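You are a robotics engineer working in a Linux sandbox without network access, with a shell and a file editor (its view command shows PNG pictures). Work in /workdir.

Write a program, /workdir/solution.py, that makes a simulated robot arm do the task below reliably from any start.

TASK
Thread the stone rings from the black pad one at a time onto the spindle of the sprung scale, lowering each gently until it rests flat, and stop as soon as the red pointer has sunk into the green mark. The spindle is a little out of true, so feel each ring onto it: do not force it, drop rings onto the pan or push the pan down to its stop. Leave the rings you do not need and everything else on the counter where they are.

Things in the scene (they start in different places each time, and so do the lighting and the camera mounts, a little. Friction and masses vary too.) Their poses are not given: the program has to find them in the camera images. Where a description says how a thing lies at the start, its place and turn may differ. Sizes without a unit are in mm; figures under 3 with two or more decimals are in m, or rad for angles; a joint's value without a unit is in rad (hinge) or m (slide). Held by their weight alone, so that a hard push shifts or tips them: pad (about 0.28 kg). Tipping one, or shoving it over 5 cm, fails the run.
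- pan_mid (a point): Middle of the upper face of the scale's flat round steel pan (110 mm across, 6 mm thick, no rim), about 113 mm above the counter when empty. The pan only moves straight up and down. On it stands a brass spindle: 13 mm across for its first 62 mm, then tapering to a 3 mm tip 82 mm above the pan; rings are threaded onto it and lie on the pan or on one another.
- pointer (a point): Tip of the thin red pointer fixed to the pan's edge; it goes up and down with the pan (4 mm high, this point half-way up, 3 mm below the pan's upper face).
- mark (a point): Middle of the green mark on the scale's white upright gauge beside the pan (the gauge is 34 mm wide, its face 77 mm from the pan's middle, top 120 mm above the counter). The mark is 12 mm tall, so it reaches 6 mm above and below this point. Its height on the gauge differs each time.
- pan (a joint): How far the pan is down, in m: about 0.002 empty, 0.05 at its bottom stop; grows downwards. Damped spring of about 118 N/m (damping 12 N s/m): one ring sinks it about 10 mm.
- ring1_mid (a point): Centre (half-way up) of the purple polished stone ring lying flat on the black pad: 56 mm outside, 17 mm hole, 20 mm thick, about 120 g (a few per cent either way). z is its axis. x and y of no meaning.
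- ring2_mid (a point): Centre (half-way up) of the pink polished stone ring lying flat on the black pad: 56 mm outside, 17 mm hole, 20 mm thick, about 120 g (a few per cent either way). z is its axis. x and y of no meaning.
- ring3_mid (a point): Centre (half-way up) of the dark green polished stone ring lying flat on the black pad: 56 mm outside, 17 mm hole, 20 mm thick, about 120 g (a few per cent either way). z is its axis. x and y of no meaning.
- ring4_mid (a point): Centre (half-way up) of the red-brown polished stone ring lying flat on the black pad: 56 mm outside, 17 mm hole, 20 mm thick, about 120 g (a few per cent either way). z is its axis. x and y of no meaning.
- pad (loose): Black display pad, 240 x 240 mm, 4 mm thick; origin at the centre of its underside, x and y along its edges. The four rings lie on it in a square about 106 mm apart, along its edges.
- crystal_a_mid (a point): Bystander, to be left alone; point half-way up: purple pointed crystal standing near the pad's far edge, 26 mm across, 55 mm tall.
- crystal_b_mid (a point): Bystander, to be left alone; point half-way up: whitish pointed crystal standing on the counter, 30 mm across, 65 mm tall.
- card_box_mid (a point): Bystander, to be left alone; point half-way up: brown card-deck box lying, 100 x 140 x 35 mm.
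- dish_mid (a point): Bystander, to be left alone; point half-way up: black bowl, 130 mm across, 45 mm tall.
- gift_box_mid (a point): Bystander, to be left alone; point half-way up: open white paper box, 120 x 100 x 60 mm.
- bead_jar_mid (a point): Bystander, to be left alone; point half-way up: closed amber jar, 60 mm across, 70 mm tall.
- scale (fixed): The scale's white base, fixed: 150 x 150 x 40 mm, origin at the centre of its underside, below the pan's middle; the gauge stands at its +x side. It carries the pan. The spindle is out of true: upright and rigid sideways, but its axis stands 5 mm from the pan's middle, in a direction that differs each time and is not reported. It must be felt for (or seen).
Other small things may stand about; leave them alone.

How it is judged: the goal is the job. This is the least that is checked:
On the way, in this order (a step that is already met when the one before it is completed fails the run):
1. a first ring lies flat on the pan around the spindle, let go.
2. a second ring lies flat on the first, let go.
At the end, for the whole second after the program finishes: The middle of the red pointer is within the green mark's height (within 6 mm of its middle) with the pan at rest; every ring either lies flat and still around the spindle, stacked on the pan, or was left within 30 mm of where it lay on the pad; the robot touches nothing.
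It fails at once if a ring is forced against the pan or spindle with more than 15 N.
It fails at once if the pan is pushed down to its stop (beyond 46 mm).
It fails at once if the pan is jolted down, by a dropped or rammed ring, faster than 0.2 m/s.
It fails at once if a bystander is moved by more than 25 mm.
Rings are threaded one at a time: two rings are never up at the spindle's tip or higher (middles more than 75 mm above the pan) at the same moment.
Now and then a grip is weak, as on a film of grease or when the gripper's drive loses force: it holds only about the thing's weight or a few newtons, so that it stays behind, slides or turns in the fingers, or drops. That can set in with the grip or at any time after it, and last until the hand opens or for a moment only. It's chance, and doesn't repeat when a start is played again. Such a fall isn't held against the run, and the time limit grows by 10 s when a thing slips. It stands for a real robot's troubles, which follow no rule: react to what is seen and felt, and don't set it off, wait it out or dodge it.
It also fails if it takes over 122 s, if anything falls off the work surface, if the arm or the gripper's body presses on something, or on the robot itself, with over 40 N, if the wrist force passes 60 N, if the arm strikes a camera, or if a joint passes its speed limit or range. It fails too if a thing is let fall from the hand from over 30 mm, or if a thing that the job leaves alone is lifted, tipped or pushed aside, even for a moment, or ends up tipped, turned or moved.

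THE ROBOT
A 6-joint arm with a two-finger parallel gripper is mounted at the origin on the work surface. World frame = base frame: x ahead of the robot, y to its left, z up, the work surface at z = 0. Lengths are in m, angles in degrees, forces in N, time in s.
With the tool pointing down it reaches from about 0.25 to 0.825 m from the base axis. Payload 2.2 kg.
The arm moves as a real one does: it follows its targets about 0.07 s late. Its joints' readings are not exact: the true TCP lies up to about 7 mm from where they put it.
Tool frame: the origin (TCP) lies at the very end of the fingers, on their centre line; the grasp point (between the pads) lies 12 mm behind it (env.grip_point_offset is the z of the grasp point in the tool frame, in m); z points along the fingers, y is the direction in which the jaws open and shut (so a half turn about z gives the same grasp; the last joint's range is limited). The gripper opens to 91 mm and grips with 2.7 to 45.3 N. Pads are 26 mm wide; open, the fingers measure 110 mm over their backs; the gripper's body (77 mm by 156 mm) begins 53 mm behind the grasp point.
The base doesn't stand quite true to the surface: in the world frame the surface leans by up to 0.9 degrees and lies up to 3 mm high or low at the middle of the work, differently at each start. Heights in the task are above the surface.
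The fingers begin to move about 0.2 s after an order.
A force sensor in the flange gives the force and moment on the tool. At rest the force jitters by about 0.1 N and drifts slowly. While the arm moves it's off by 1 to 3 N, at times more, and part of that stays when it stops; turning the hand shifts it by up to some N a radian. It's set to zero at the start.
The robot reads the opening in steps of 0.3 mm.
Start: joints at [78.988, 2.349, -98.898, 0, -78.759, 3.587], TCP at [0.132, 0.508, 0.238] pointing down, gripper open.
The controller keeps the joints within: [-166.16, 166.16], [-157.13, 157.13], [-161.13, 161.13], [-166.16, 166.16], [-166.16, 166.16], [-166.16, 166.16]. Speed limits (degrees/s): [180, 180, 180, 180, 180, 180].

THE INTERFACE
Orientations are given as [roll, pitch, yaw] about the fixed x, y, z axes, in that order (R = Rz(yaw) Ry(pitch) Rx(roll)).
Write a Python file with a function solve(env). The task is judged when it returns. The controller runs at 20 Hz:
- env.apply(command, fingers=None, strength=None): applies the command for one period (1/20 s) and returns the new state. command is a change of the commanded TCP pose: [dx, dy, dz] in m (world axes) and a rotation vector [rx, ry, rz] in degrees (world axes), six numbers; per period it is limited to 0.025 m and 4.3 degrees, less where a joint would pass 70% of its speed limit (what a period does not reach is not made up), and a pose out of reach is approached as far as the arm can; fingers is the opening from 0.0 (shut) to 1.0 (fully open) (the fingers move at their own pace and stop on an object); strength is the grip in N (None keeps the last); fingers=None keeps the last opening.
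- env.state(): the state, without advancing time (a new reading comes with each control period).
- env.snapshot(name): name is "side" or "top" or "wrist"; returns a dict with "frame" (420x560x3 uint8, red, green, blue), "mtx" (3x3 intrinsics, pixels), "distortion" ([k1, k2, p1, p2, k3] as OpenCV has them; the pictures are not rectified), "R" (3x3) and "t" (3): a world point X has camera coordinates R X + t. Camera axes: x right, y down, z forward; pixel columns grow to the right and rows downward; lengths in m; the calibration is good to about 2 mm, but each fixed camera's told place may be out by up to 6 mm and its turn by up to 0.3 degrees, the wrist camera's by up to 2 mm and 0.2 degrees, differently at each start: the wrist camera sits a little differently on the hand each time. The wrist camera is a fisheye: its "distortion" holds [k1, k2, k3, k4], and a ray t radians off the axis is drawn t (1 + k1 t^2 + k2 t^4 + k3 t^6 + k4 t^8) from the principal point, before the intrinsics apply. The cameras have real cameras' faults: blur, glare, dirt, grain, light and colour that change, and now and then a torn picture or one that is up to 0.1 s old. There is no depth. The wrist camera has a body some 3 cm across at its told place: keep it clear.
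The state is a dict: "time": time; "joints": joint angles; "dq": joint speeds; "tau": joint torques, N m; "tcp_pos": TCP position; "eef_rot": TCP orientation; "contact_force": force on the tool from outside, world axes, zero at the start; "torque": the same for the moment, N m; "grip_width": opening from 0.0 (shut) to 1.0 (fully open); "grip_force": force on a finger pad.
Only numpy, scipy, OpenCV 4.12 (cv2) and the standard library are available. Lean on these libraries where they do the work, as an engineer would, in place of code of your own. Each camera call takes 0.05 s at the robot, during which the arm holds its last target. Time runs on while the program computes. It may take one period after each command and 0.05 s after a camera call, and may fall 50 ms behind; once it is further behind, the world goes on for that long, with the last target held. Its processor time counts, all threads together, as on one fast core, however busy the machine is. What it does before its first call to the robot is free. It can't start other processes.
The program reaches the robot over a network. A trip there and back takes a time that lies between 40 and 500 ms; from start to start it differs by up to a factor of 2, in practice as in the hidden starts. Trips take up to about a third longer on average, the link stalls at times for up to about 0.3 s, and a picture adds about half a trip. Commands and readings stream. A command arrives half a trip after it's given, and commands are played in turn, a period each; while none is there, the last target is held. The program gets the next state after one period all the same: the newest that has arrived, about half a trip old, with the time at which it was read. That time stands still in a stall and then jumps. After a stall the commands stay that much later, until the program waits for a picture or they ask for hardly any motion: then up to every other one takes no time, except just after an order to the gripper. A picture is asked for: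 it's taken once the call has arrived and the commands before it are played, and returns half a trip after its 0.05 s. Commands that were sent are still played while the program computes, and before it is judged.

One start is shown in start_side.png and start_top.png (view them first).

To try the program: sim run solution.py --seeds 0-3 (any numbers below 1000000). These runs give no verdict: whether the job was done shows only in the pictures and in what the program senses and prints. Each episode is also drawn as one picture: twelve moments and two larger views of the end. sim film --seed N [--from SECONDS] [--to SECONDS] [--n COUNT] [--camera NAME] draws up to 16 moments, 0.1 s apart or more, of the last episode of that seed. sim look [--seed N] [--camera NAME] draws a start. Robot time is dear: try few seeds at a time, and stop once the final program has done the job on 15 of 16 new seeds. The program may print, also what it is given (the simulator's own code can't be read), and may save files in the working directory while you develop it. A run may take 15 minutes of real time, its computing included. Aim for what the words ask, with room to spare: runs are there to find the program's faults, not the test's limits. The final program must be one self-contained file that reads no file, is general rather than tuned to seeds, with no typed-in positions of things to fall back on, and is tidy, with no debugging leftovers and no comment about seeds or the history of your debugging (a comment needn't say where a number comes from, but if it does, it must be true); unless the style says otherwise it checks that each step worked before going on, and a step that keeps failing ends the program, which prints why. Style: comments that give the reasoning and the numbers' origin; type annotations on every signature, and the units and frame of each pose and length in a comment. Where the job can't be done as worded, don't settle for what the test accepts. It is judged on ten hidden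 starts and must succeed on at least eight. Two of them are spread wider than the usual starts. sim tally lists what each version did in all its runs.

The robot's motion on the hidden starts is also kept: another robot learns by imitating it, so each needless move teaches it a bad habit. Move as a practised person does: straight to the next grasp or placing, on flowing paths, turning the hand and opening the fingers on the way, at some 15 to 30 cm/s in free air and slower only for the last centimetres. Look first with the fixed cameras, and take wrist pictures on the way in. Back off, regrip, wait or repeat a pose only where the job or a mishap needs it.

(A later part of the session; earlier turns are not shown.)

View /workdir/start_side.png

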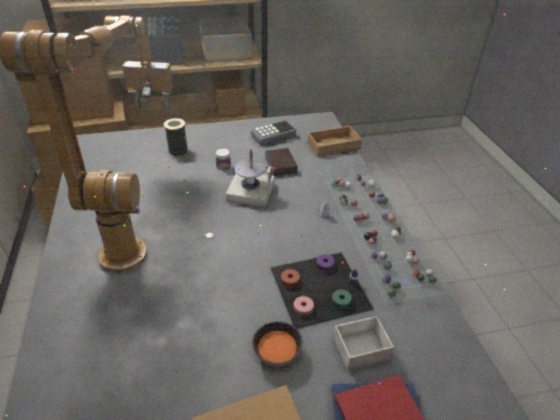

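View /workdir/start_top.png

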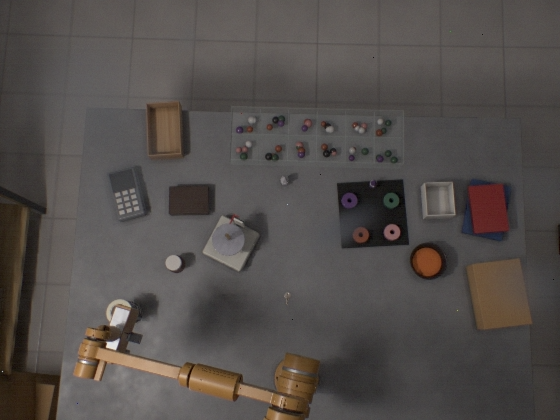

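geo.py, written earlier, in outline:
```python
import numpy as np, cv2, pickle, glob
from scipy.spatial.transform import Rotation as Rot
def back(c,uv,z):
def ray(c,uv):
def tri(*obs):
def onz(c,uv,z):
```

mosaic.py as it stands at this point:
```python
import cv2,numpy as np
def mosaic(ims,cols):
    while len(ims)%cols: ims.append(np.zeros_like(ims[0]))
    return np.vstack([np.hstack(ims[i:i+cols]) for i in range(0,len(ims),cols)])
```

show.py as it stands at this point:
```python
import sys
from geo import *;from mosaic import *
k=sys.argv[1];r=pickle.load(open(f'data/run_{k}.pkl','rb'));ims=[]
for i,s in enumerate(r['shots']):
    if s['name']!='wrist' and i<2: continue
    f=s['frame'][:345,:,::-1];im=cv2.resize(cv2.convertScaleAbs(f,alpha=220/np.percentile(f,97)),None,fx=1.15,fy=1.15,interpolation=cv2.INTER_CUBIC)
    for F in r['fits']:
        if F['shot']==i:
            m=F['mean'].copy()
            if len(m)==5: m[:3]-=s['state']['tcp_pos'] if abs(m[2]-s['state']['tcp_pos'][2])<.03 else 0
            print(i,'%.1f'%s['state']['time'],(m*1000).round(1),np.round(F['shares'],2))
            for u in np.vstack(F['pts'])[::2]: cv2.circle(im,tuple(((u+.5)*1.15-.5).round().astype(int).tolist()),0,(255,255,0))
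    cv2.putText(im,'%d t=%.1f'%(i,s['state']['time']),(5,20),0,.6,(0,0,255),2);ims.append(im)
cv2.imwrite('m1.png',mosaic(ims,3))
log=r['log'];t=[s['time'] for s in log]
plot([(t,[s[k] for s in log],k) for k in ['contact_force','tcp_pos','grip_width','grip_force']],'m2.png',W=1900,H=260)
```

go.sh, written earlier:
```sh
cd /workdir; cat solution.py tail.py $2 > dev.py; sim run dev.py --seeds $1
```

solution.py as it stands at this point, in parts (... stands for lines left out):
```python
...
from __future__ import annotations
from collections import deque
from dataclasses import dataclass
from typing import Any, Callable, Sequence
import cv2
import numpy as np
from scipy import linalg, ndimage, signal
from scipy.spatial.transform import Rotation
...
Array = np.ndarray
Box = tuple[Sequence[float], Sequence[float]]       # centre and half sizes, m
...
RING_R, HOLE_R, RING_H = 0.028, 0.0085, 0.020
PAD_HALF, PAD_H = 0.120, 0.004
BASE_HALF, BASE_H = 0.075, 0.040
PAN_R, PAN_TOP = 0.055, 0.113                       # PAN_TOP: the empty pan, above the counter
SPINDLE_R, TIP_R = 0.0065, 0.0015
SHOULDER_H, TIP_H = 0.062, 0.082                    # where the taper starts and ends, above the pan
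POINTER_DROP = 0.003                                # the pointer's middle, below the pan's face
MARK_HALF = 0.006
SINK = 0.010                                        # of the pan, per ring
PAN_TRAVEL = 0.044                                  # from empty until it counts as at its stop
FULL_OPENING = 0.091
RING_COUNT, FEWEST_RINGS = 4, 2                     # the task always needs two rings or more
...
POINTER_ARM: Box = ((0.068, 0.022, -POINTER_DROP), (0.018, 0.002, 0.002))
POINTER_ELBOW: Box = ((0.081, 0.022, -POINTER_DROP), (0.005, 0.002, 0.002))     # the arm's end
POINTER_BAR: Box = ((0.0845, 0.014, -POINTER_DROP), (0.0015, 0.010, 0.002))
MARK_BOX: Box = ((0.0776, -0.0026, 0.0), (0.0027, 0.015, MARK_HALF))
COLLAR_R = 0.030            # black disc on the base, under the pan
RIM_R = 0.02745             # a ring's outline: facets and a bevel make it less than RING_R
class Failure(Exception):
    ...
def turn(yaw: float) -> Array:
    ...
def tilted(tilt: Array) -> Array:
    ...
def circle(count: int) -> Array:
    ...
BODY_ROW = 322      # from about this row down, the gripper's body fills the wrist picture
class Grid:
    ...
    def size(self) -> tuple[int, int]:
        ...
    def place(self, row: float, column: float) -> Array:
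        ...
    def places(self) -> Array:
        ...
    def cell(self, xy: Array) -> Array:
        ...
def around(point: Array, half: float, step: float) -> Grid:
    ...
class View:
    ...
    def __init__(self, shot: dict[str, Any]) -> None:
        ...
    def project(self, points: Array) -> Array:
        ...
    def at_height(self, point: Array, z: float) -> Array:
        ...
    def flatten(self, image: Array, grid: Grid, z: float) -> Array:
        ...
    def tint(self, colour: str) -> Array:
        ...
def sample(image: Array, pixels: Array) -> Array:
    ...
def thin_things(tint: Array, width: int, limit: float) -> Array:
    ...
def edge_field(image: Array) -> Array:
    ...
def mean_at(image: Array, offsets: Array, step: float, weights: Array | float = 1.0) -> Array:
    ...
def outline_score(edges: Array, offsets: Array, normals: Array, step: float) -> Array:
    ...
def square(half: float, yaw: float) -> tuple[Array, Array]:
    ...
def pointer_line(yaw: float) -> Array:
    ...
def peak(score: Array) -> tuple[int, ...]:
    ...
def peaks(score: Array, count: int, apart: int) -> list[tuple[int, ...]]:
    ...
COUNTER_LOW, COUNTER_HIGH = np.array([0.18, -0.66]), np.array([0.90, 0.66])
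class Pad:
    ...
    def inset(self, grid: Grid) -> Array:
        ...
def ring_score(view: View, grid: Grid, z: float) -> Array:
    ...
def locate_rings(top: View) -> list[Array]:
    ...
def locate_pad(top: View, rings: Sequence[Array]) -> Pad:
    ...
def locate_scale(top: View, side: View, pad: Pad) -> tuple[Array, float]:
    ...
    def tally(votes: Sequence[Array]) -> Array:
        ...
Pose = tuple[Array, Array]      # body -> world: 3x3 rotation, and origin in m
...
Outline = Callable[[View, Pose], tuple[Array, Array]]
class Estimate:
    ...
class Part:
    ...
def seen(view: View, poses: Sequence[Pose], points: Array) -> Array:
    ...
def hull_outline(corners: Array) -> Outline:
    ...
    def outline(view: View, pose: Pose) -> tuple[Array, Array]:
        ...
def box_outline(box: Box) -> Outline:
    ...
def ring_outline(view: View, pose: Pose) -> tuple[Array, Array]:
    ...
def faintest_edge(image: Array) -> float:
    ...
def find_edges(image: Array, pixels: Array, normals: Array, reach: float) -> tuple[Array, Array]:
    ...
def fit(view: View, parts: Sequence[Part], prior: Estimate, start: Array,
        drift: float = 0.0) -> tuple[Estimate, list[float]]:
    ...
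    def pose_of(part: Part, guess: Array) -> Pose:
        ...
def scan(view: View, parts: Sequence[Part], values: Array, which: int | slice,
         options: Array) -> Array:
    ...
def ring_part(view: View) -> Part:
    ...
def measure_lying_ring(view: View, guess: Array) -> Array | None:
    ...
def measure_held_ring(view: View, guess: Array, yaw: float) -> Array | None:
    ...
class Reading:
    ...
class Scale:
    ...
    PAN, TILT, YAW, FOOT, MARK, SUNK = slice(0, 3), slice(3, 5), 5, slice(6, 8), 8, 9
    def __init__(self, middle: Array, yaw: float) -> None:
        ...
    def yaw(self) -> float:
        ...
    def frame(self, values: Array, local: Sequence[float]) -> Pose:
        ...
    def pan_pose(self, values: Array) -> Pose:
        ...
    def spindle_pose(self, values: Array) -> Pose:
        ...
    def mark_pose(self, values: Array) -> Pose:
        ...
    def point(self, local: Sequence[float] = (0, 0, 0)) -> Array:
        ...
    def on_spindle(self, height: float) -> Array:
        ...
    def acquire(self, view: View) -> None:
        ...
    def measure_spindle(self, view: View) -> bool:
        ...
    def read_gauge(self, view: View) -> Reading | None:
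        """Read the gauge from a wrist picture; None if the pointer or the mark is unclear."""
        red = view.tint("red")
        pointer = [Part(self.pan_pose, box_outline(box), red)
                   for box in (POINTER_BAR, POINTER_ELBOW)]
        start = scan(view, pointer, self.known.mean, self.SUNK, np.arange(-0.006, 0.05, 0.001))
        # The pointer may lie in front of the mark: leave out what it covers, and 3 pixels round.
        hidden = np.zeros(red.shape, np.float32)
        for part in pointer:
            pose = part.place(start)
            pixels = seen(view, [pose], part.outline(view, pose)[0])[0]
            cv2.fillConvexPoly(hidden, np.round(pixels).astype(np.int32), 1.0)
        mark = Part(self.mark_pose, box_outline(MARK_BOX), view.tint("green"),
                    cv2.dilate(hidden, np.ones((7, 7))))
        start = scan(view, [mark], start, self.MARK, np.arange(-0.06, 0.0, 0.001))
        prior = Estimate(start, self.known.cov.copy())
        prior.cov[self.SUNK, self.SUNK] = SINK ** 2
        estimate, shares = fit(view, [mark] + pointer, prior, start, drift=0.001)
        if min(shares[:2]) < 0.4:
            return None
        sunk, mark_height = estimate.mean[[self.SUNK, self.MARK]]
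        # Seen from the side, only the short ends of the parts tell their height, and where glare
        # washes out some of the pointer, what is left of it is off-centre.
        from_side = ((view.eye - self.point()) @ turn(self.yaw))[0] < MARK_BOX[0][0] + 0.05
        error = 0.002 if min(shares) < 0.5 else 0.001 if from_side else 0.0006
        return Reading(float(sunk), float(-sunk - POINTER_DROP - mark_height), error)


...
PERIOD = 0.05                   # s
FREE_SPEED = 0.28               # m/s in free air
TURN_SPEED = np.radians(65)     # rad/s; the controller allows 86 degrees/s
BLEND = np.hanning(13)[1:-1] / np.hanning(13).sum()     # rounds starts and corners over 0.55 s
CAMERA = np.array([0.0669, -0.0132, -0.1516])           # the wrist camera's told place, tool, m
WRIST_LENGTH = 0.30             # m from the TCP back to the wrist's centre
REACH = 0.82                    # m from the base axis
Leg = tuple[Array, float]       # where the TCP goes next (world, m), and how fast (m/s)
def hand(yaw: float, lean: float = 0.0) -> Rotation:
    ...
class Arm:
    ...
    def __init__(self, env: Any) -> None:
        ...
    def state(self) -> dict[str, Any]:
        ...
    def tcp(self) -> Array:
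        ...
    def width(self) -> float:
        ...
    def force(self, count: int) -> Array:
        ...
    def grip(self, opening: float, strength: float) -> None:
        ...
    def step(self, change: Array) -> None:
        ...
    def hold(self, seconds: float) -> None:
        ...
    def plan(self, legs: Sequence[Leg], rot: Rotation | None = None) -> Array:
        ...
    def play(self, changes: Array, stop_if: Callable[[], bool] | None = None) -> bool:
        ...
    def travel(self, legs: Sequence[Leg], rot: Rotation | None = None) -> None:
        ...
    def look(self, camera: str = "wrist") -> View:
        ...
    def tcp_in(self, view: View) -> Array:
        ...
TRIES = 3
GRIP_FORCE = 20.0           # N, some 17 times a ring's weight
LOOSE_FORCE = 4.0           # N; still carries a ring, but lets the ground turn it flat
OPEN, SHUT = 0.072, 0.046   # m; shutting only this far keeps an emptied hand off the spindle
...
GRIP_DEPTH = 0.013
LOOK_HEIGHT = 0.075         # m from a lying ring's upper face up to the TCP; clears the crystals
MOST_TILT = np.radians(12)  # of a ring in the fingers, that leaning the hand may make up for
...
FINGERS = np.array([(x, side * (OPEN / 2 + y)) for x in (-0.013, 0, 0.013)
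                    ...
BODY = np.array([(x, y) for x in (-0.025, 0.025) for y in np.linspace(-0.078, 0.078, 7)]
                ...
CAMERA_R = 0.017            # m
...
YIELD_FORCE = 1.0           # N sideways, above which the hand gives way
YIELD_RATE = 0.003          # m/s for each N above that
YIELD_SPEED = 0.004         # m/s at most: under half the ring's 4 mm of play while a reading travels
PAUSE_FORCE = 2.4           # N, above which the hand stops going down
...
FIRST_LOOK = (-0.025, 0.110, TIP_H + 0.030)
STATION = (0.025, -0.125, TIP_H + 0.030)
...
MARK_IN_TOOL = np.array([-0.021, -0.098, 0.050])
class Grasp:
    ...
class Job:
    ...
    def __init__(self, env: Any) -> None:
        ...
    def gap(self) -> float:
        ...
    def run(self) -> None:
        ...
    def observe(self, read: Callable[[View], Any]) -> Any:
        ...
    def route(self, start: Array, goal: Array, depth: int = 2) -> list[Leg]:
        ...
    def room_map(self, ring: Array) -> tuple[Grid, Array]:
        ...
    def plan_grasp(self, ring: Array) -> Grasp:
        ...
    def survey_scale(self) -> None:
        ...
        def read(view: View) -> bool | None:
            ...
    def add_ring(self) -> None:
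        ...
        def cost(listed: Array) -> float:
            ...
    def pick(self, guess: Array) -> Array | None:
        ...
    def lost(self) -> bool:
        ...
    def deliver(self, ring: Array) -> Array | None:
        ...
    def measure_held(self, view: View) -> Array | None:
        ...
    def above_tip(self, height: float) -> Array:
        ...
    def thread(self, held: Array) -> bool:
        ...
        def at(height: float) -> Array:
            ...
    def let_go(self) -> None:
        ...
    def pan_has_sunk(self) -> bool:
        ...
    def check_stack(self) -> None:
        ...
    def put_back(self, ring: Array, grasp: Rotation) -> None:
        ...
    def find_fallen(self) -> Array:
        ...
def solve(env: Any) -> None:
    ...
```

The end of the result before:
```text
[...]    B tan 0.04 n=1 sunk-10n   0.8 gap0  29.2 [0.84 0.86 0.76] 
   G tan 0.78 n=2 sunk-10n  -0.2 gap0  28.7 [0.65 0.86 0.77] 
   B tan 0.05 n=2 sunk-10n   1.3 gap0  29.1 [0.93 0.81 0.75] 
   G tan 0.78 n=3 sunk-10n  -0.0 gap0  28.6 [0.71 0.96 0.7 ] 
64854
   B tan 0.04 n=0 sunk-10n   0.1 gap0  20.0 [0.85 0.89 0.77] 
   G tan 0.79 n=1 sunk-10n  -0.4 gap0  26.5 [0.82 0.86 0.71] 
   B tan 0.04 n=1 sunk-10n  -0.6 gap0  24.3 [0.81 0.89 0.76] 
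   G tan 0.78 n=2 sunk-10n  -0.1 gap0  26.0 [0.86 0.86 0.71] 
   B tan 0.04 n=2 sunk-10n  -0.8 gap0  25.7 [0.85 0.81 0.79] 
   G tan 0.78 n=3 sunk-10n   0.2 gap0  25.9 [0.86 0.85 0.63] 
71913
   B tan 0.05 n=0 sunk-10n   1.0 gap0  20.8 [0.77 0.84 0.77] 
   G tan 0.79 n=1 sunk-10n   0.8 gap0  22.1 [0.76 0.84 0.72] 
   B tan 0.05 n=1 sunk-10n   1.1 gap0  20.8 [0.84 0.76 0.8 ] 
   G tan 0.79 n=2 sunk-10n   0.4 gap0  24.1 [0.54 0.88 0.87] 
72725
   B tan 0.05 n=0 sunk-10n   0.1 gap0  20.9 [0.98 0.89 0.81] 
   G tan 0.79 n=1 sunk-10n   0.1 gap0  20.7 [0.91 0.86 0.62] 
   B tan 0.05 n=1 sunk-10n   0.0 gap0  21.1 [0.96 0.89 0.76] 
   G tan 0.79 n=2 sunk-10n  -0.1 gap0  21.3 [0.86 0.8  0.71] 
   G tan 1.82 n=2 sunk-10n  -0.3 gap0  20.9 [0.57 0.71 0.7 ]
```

```bash
cd /workdir; python3 -c "
from solution import *
from geo import *;from mosaic import *
ims=[]
for k,i in (('19417',8),('19417',5),('64854',4),('41380',4),('71913',8),('71913',5)):
    r=pickle.load(open(f'data/run_{k}.pkl','rb'));F=[f for f in r['fits'] if f['shot']==i and len(f['mean'])==10][-1];s=r['shots'][i];v=View(s)
    c=(F['pts'][0].mean(0)+[-45,-22]).astype(int);sl=np.s_[c[1]:c[1]+45,c[0]:c[0]+90];g=v.tint('green')[sl];print(g.max())
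    for im in (np.clip(v.rgb[sl][...,::-1]*1.5,0,255),np.dstack([np.clip(g/g.max()*220+30,0,255)]*3)):
        im=cv2.resize(im.astype(np.uint8),None,fx=5,fy=5,interpolation=cv2.INTER_CUBIC)
        for u in F['pts'][0]: cv2.circle(im,tuple(((u-c+.5)*5-.5).round().astype(int).tolist()),1,(255,0,0))
        ims.append(im)
cv2.imwrite('m1.png',mosaic(ims,4))"
```

View /workdir/m1.png

```text
0.056754794
0.09311129
0.34010682
0.2623297
0.24805415
0.20520689
```

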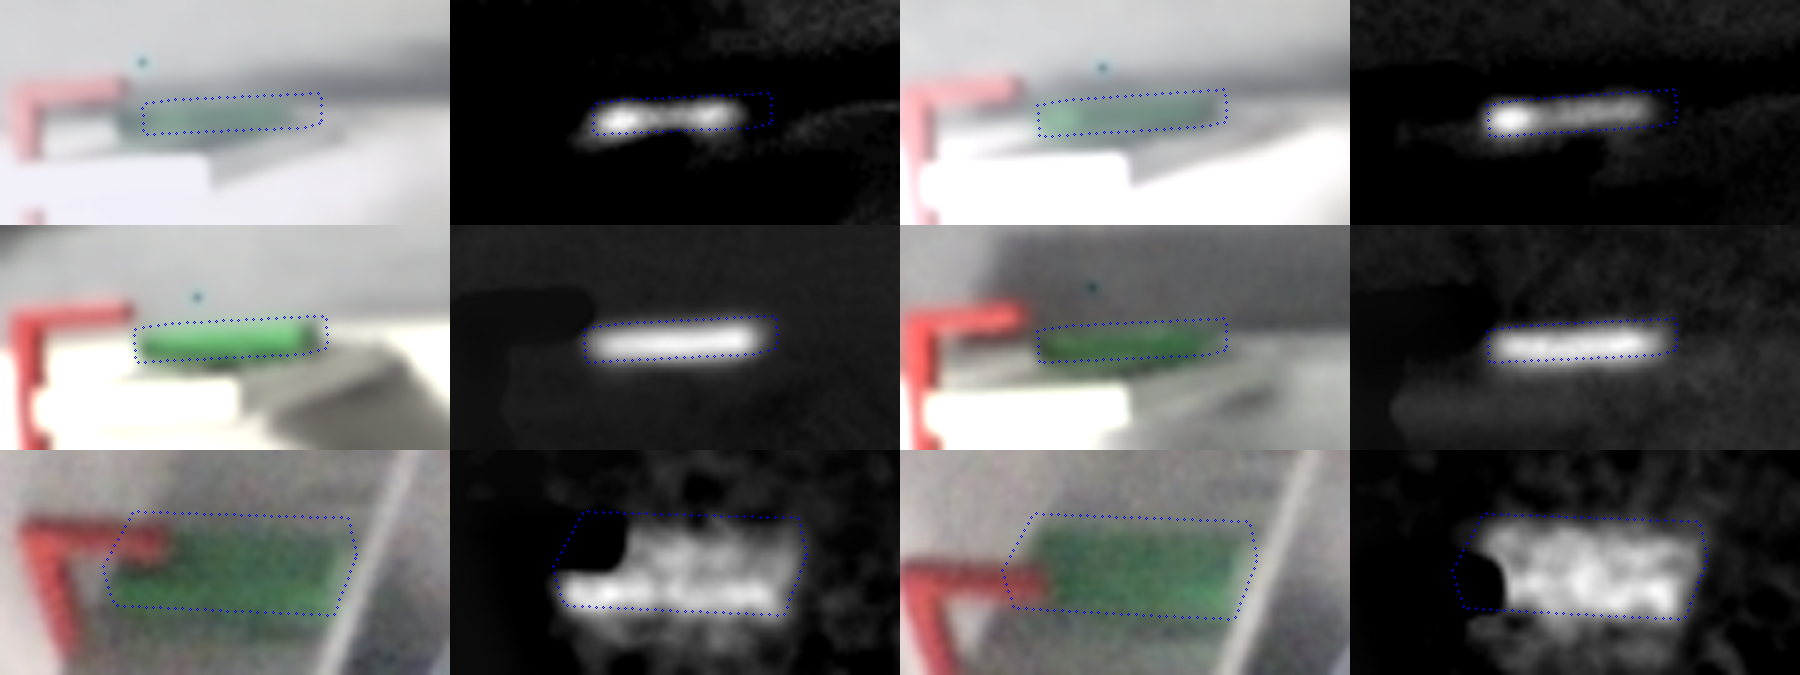

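```bash
cd /workdir; sed -i 's/else 0.001 if from_side else 0.0006/else 0.0015 if from_side else 0.0006/' solution.py; echo "{0:('turn',18,.013),1:('drop',.135,.2,.3),2:('drop',1,.03,.06)}" > plan.txt; sh go.sh 2,7 mishap.py
```

```text
seed 2: ran (38.64 s, 1.28 s of it while the program computed)
  peaks (forces smoothed over 0.04 s; joint_speed as a share of its limit): {'wrist_N': 5.16, 'joint_speed': 0.38}
  printed:
      injected ('turn', 18, 0.013)
      held [  -2.4   -0.9    0.4 -124.1 -287.4] t=11.0
    the ring does not sit square in the fingers
      held [-1.3 -1.2  0.3  0.8  3.4] t=19.7
    ring 1 is on: the pointer is +21.8 mm from the mark's middle
      injected ('drop', 0.135, 0.2, 0.3) t=31.2
    the ring slipped
    stopped: the fallen ring is not to be seen lying flat
    rec 19417
seed 7: stopped at 16.22 s: the force at the wrist passed 60 N (16.22 s, 0.91 s of it while the program computed)
  peaks (forces smoothed over 0.04 s; joint_speed as a share of its limit): {'wrist_N': 60.01, 'joint_speed': 0.23}
  printed:
      injected ('turn', 18, 0.013)
      held [  -1.5   -0.4    2.5  -86.3 -304.7] t=12.7
    the ring does not sit square in the fingers
seed 2 drawn, picture: /workdir/pics/film_37_2.png
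seed 7 drawn, picture: /workdir/pics/film_37_7.png
2 run
```

```bash
cd /workdir; python3 -c "
from geo import *
r=pickle.load(open('data/run_36604.pkl','rb'))
print([ (f['mean']*1e3).round(1) for f in r['fits'] if len(f['mean'])==5])
for s in r['log'][-26::2]: print('%.2f'%s['time'],s['tcp_pos'],s['eef_rot'].round(),'%.1f %.1f'%(s['grip_width']*91,s['grip_force']),s['contact_force'].round(1))"; python3 show.py 19417 | tail -5; sim film --seed 2 --from 31 --to 34 --n 12 --camera wrist
```

View /workdir/m1.png

```text
[array([ 465.2, -169.3,   26.8,   -0.5,   -0.6]), array([484.5, 196.3, 240.3,   0.5,   2.1]), array([484.6, 196.2, 240.1,   7.6,  26.2]), array([ 581.5, -197.3,   27.5,   -3.4,    0.7]), array([484.2, 200.4, 248.3,   0.3,   2.5]), array([484.4, 200.4, 248.2,   3.7,  31.4]), array([ 429.5, -261.7,   25.4,    1.8,    5.3]), array([483.2, 200.1, 242.4,   0.3,   2. ]), array([483. , 200.2, 241.5,  -0.2,  29.4])]
47.04 [0.5923 0.2143 0.127 ] [180.  34. -16.] 72.1 0.0 [-1.7 -3.1  0. ]
47.13 [0.5956 0.2162 0.1244] [-180.   36.  -15.] 72.1 0.0 [-1.2 -2.1 -0.9]
47.25 [0.5968 0.2169 0.1232] [-180.   38.  -16.] 72.1 0.0 [-0.1 -2.9 -0.8]
47.33 [0.5966 0.217  0.124 ] [-180.   38.  -16.] 72.1 0.0 [-0.4 -2.9  0.6]
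47.41 [0.5965 0.217  0.124 ] [180.  38. -16.] 72.1 0.0 [-0.4 -2.8 -0.7]
48.00 [0.5967 0.217  0.1254] [-180.   38.  -16.] 72.1 0.0 [-1.  -2.6 -1. ]
48.05 [0.5968 0.217  0.1255] [-180.   38.  -16.] 72.1 0.0 [-0.6 -2.6 -1.1]
48.18 [0.5968 0.217  0.1256] [-180.   38.  -16.] 72.1 0.0 [-0.8 -2.3 -1.3]
48.27 [0.597  0.2171 0.1267] [-180.   38.  -16.] 72.1 0.0 [-0.1 -3.  -2.2]
48.39 [0.5969 0.216  0.1284] [-180.   36.  -16.] 72.1 0.0 [-1.1 -2.9 -1. ]
48.50 [0.5944 0.2129 0.1284] [-180.   33.  -16.] 72.1 0.0 [ 0.7 -2.3 -2.3]
48.60 [0.5895 0.2096 0.1314] [-180.   28.  -16.] 72.1 0.0 [-1.2 -4.4 -0.5]
48.68 [0.5844 0.2067 0.1354] [-180.   23.  -16.] 72.1 0.0 [ 0.2 -1.8 -2.3]
9 32.4 [ -3.8   1.1  11.7 109.7 257.6] [0.13]
10 32.9 [-1.1 -0.6 13.5  0.4  0.6] [0.13]
10 32.9 [  -5.     1.9   15.4  -76.1 -180.3] [0.16]
11 33.4 [-1.2  0.  10.2 -0.   0.2] [0.16]
11 33.4 [-6.7  3.   5.6 -0.8 -1.8] [0.19]
picture: /workdir/pics/part_0_2.png
```

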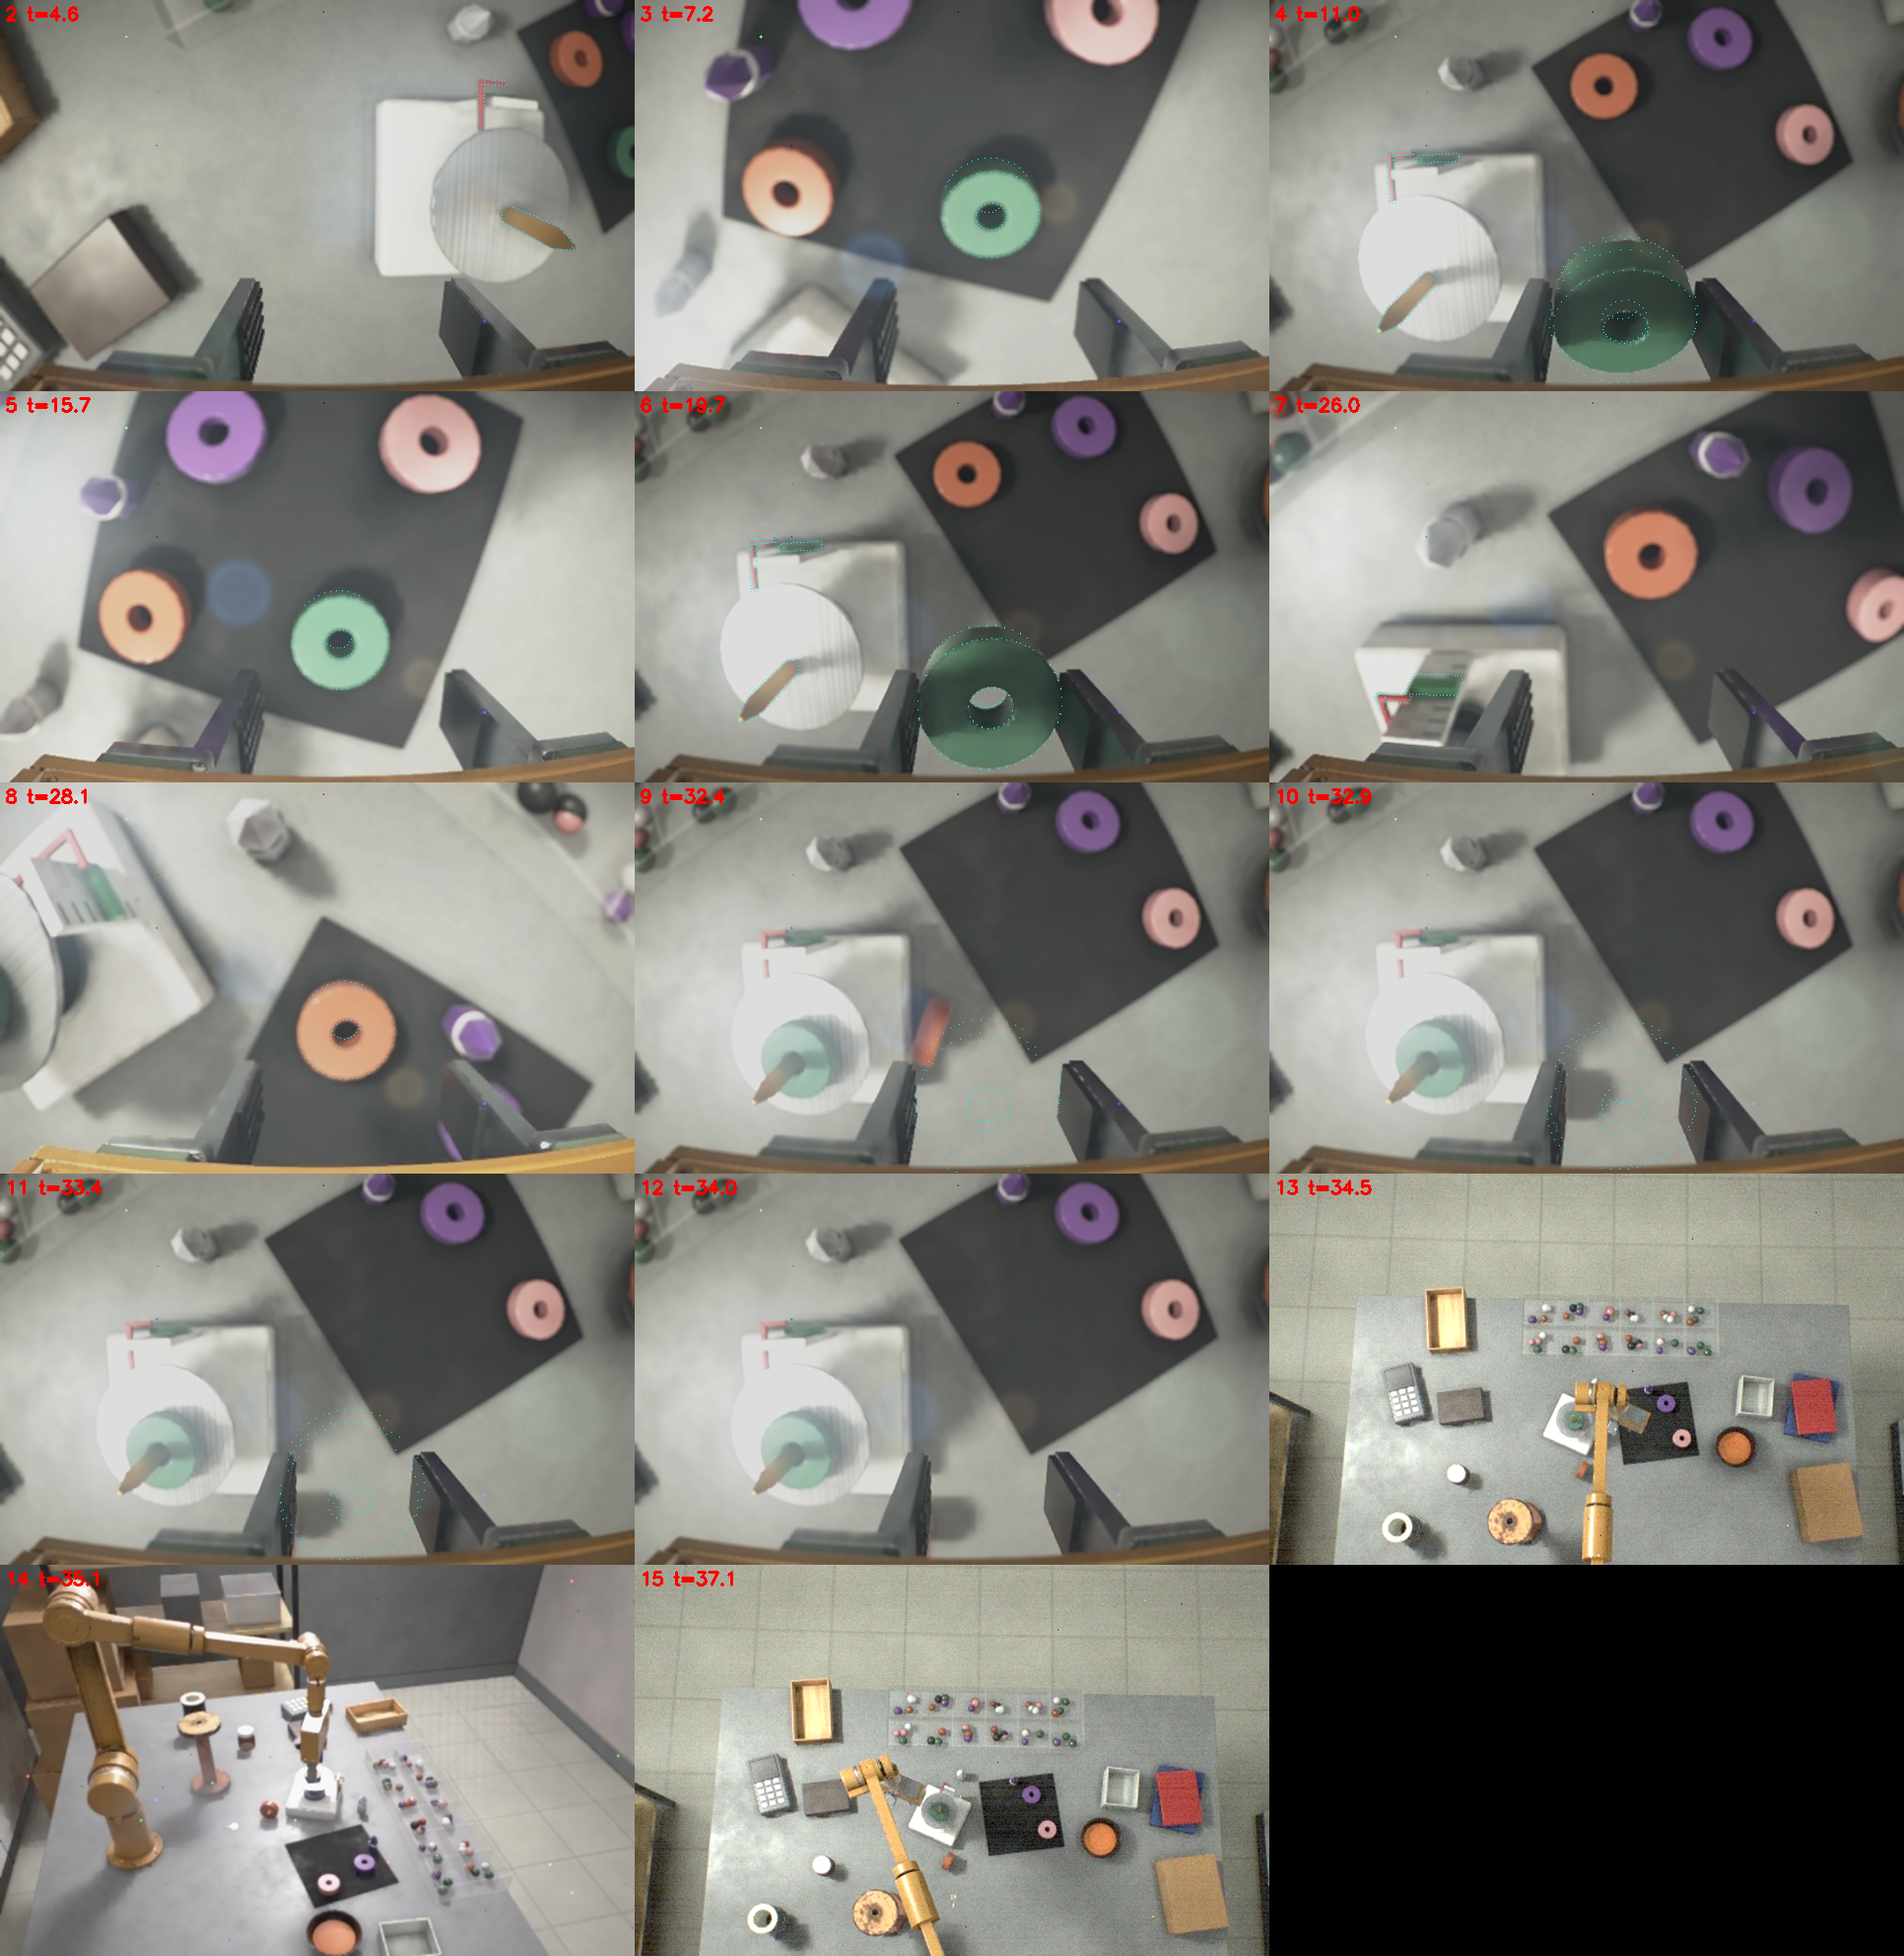

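```bash
cd /workdir; sim film --seed 7 --from 15.2 --to 16.3 --n 8 --camera wrist
```

View /workdir/pics/film_37_7.png

```text
picture: /workdir/pics/part_1_7.png
```

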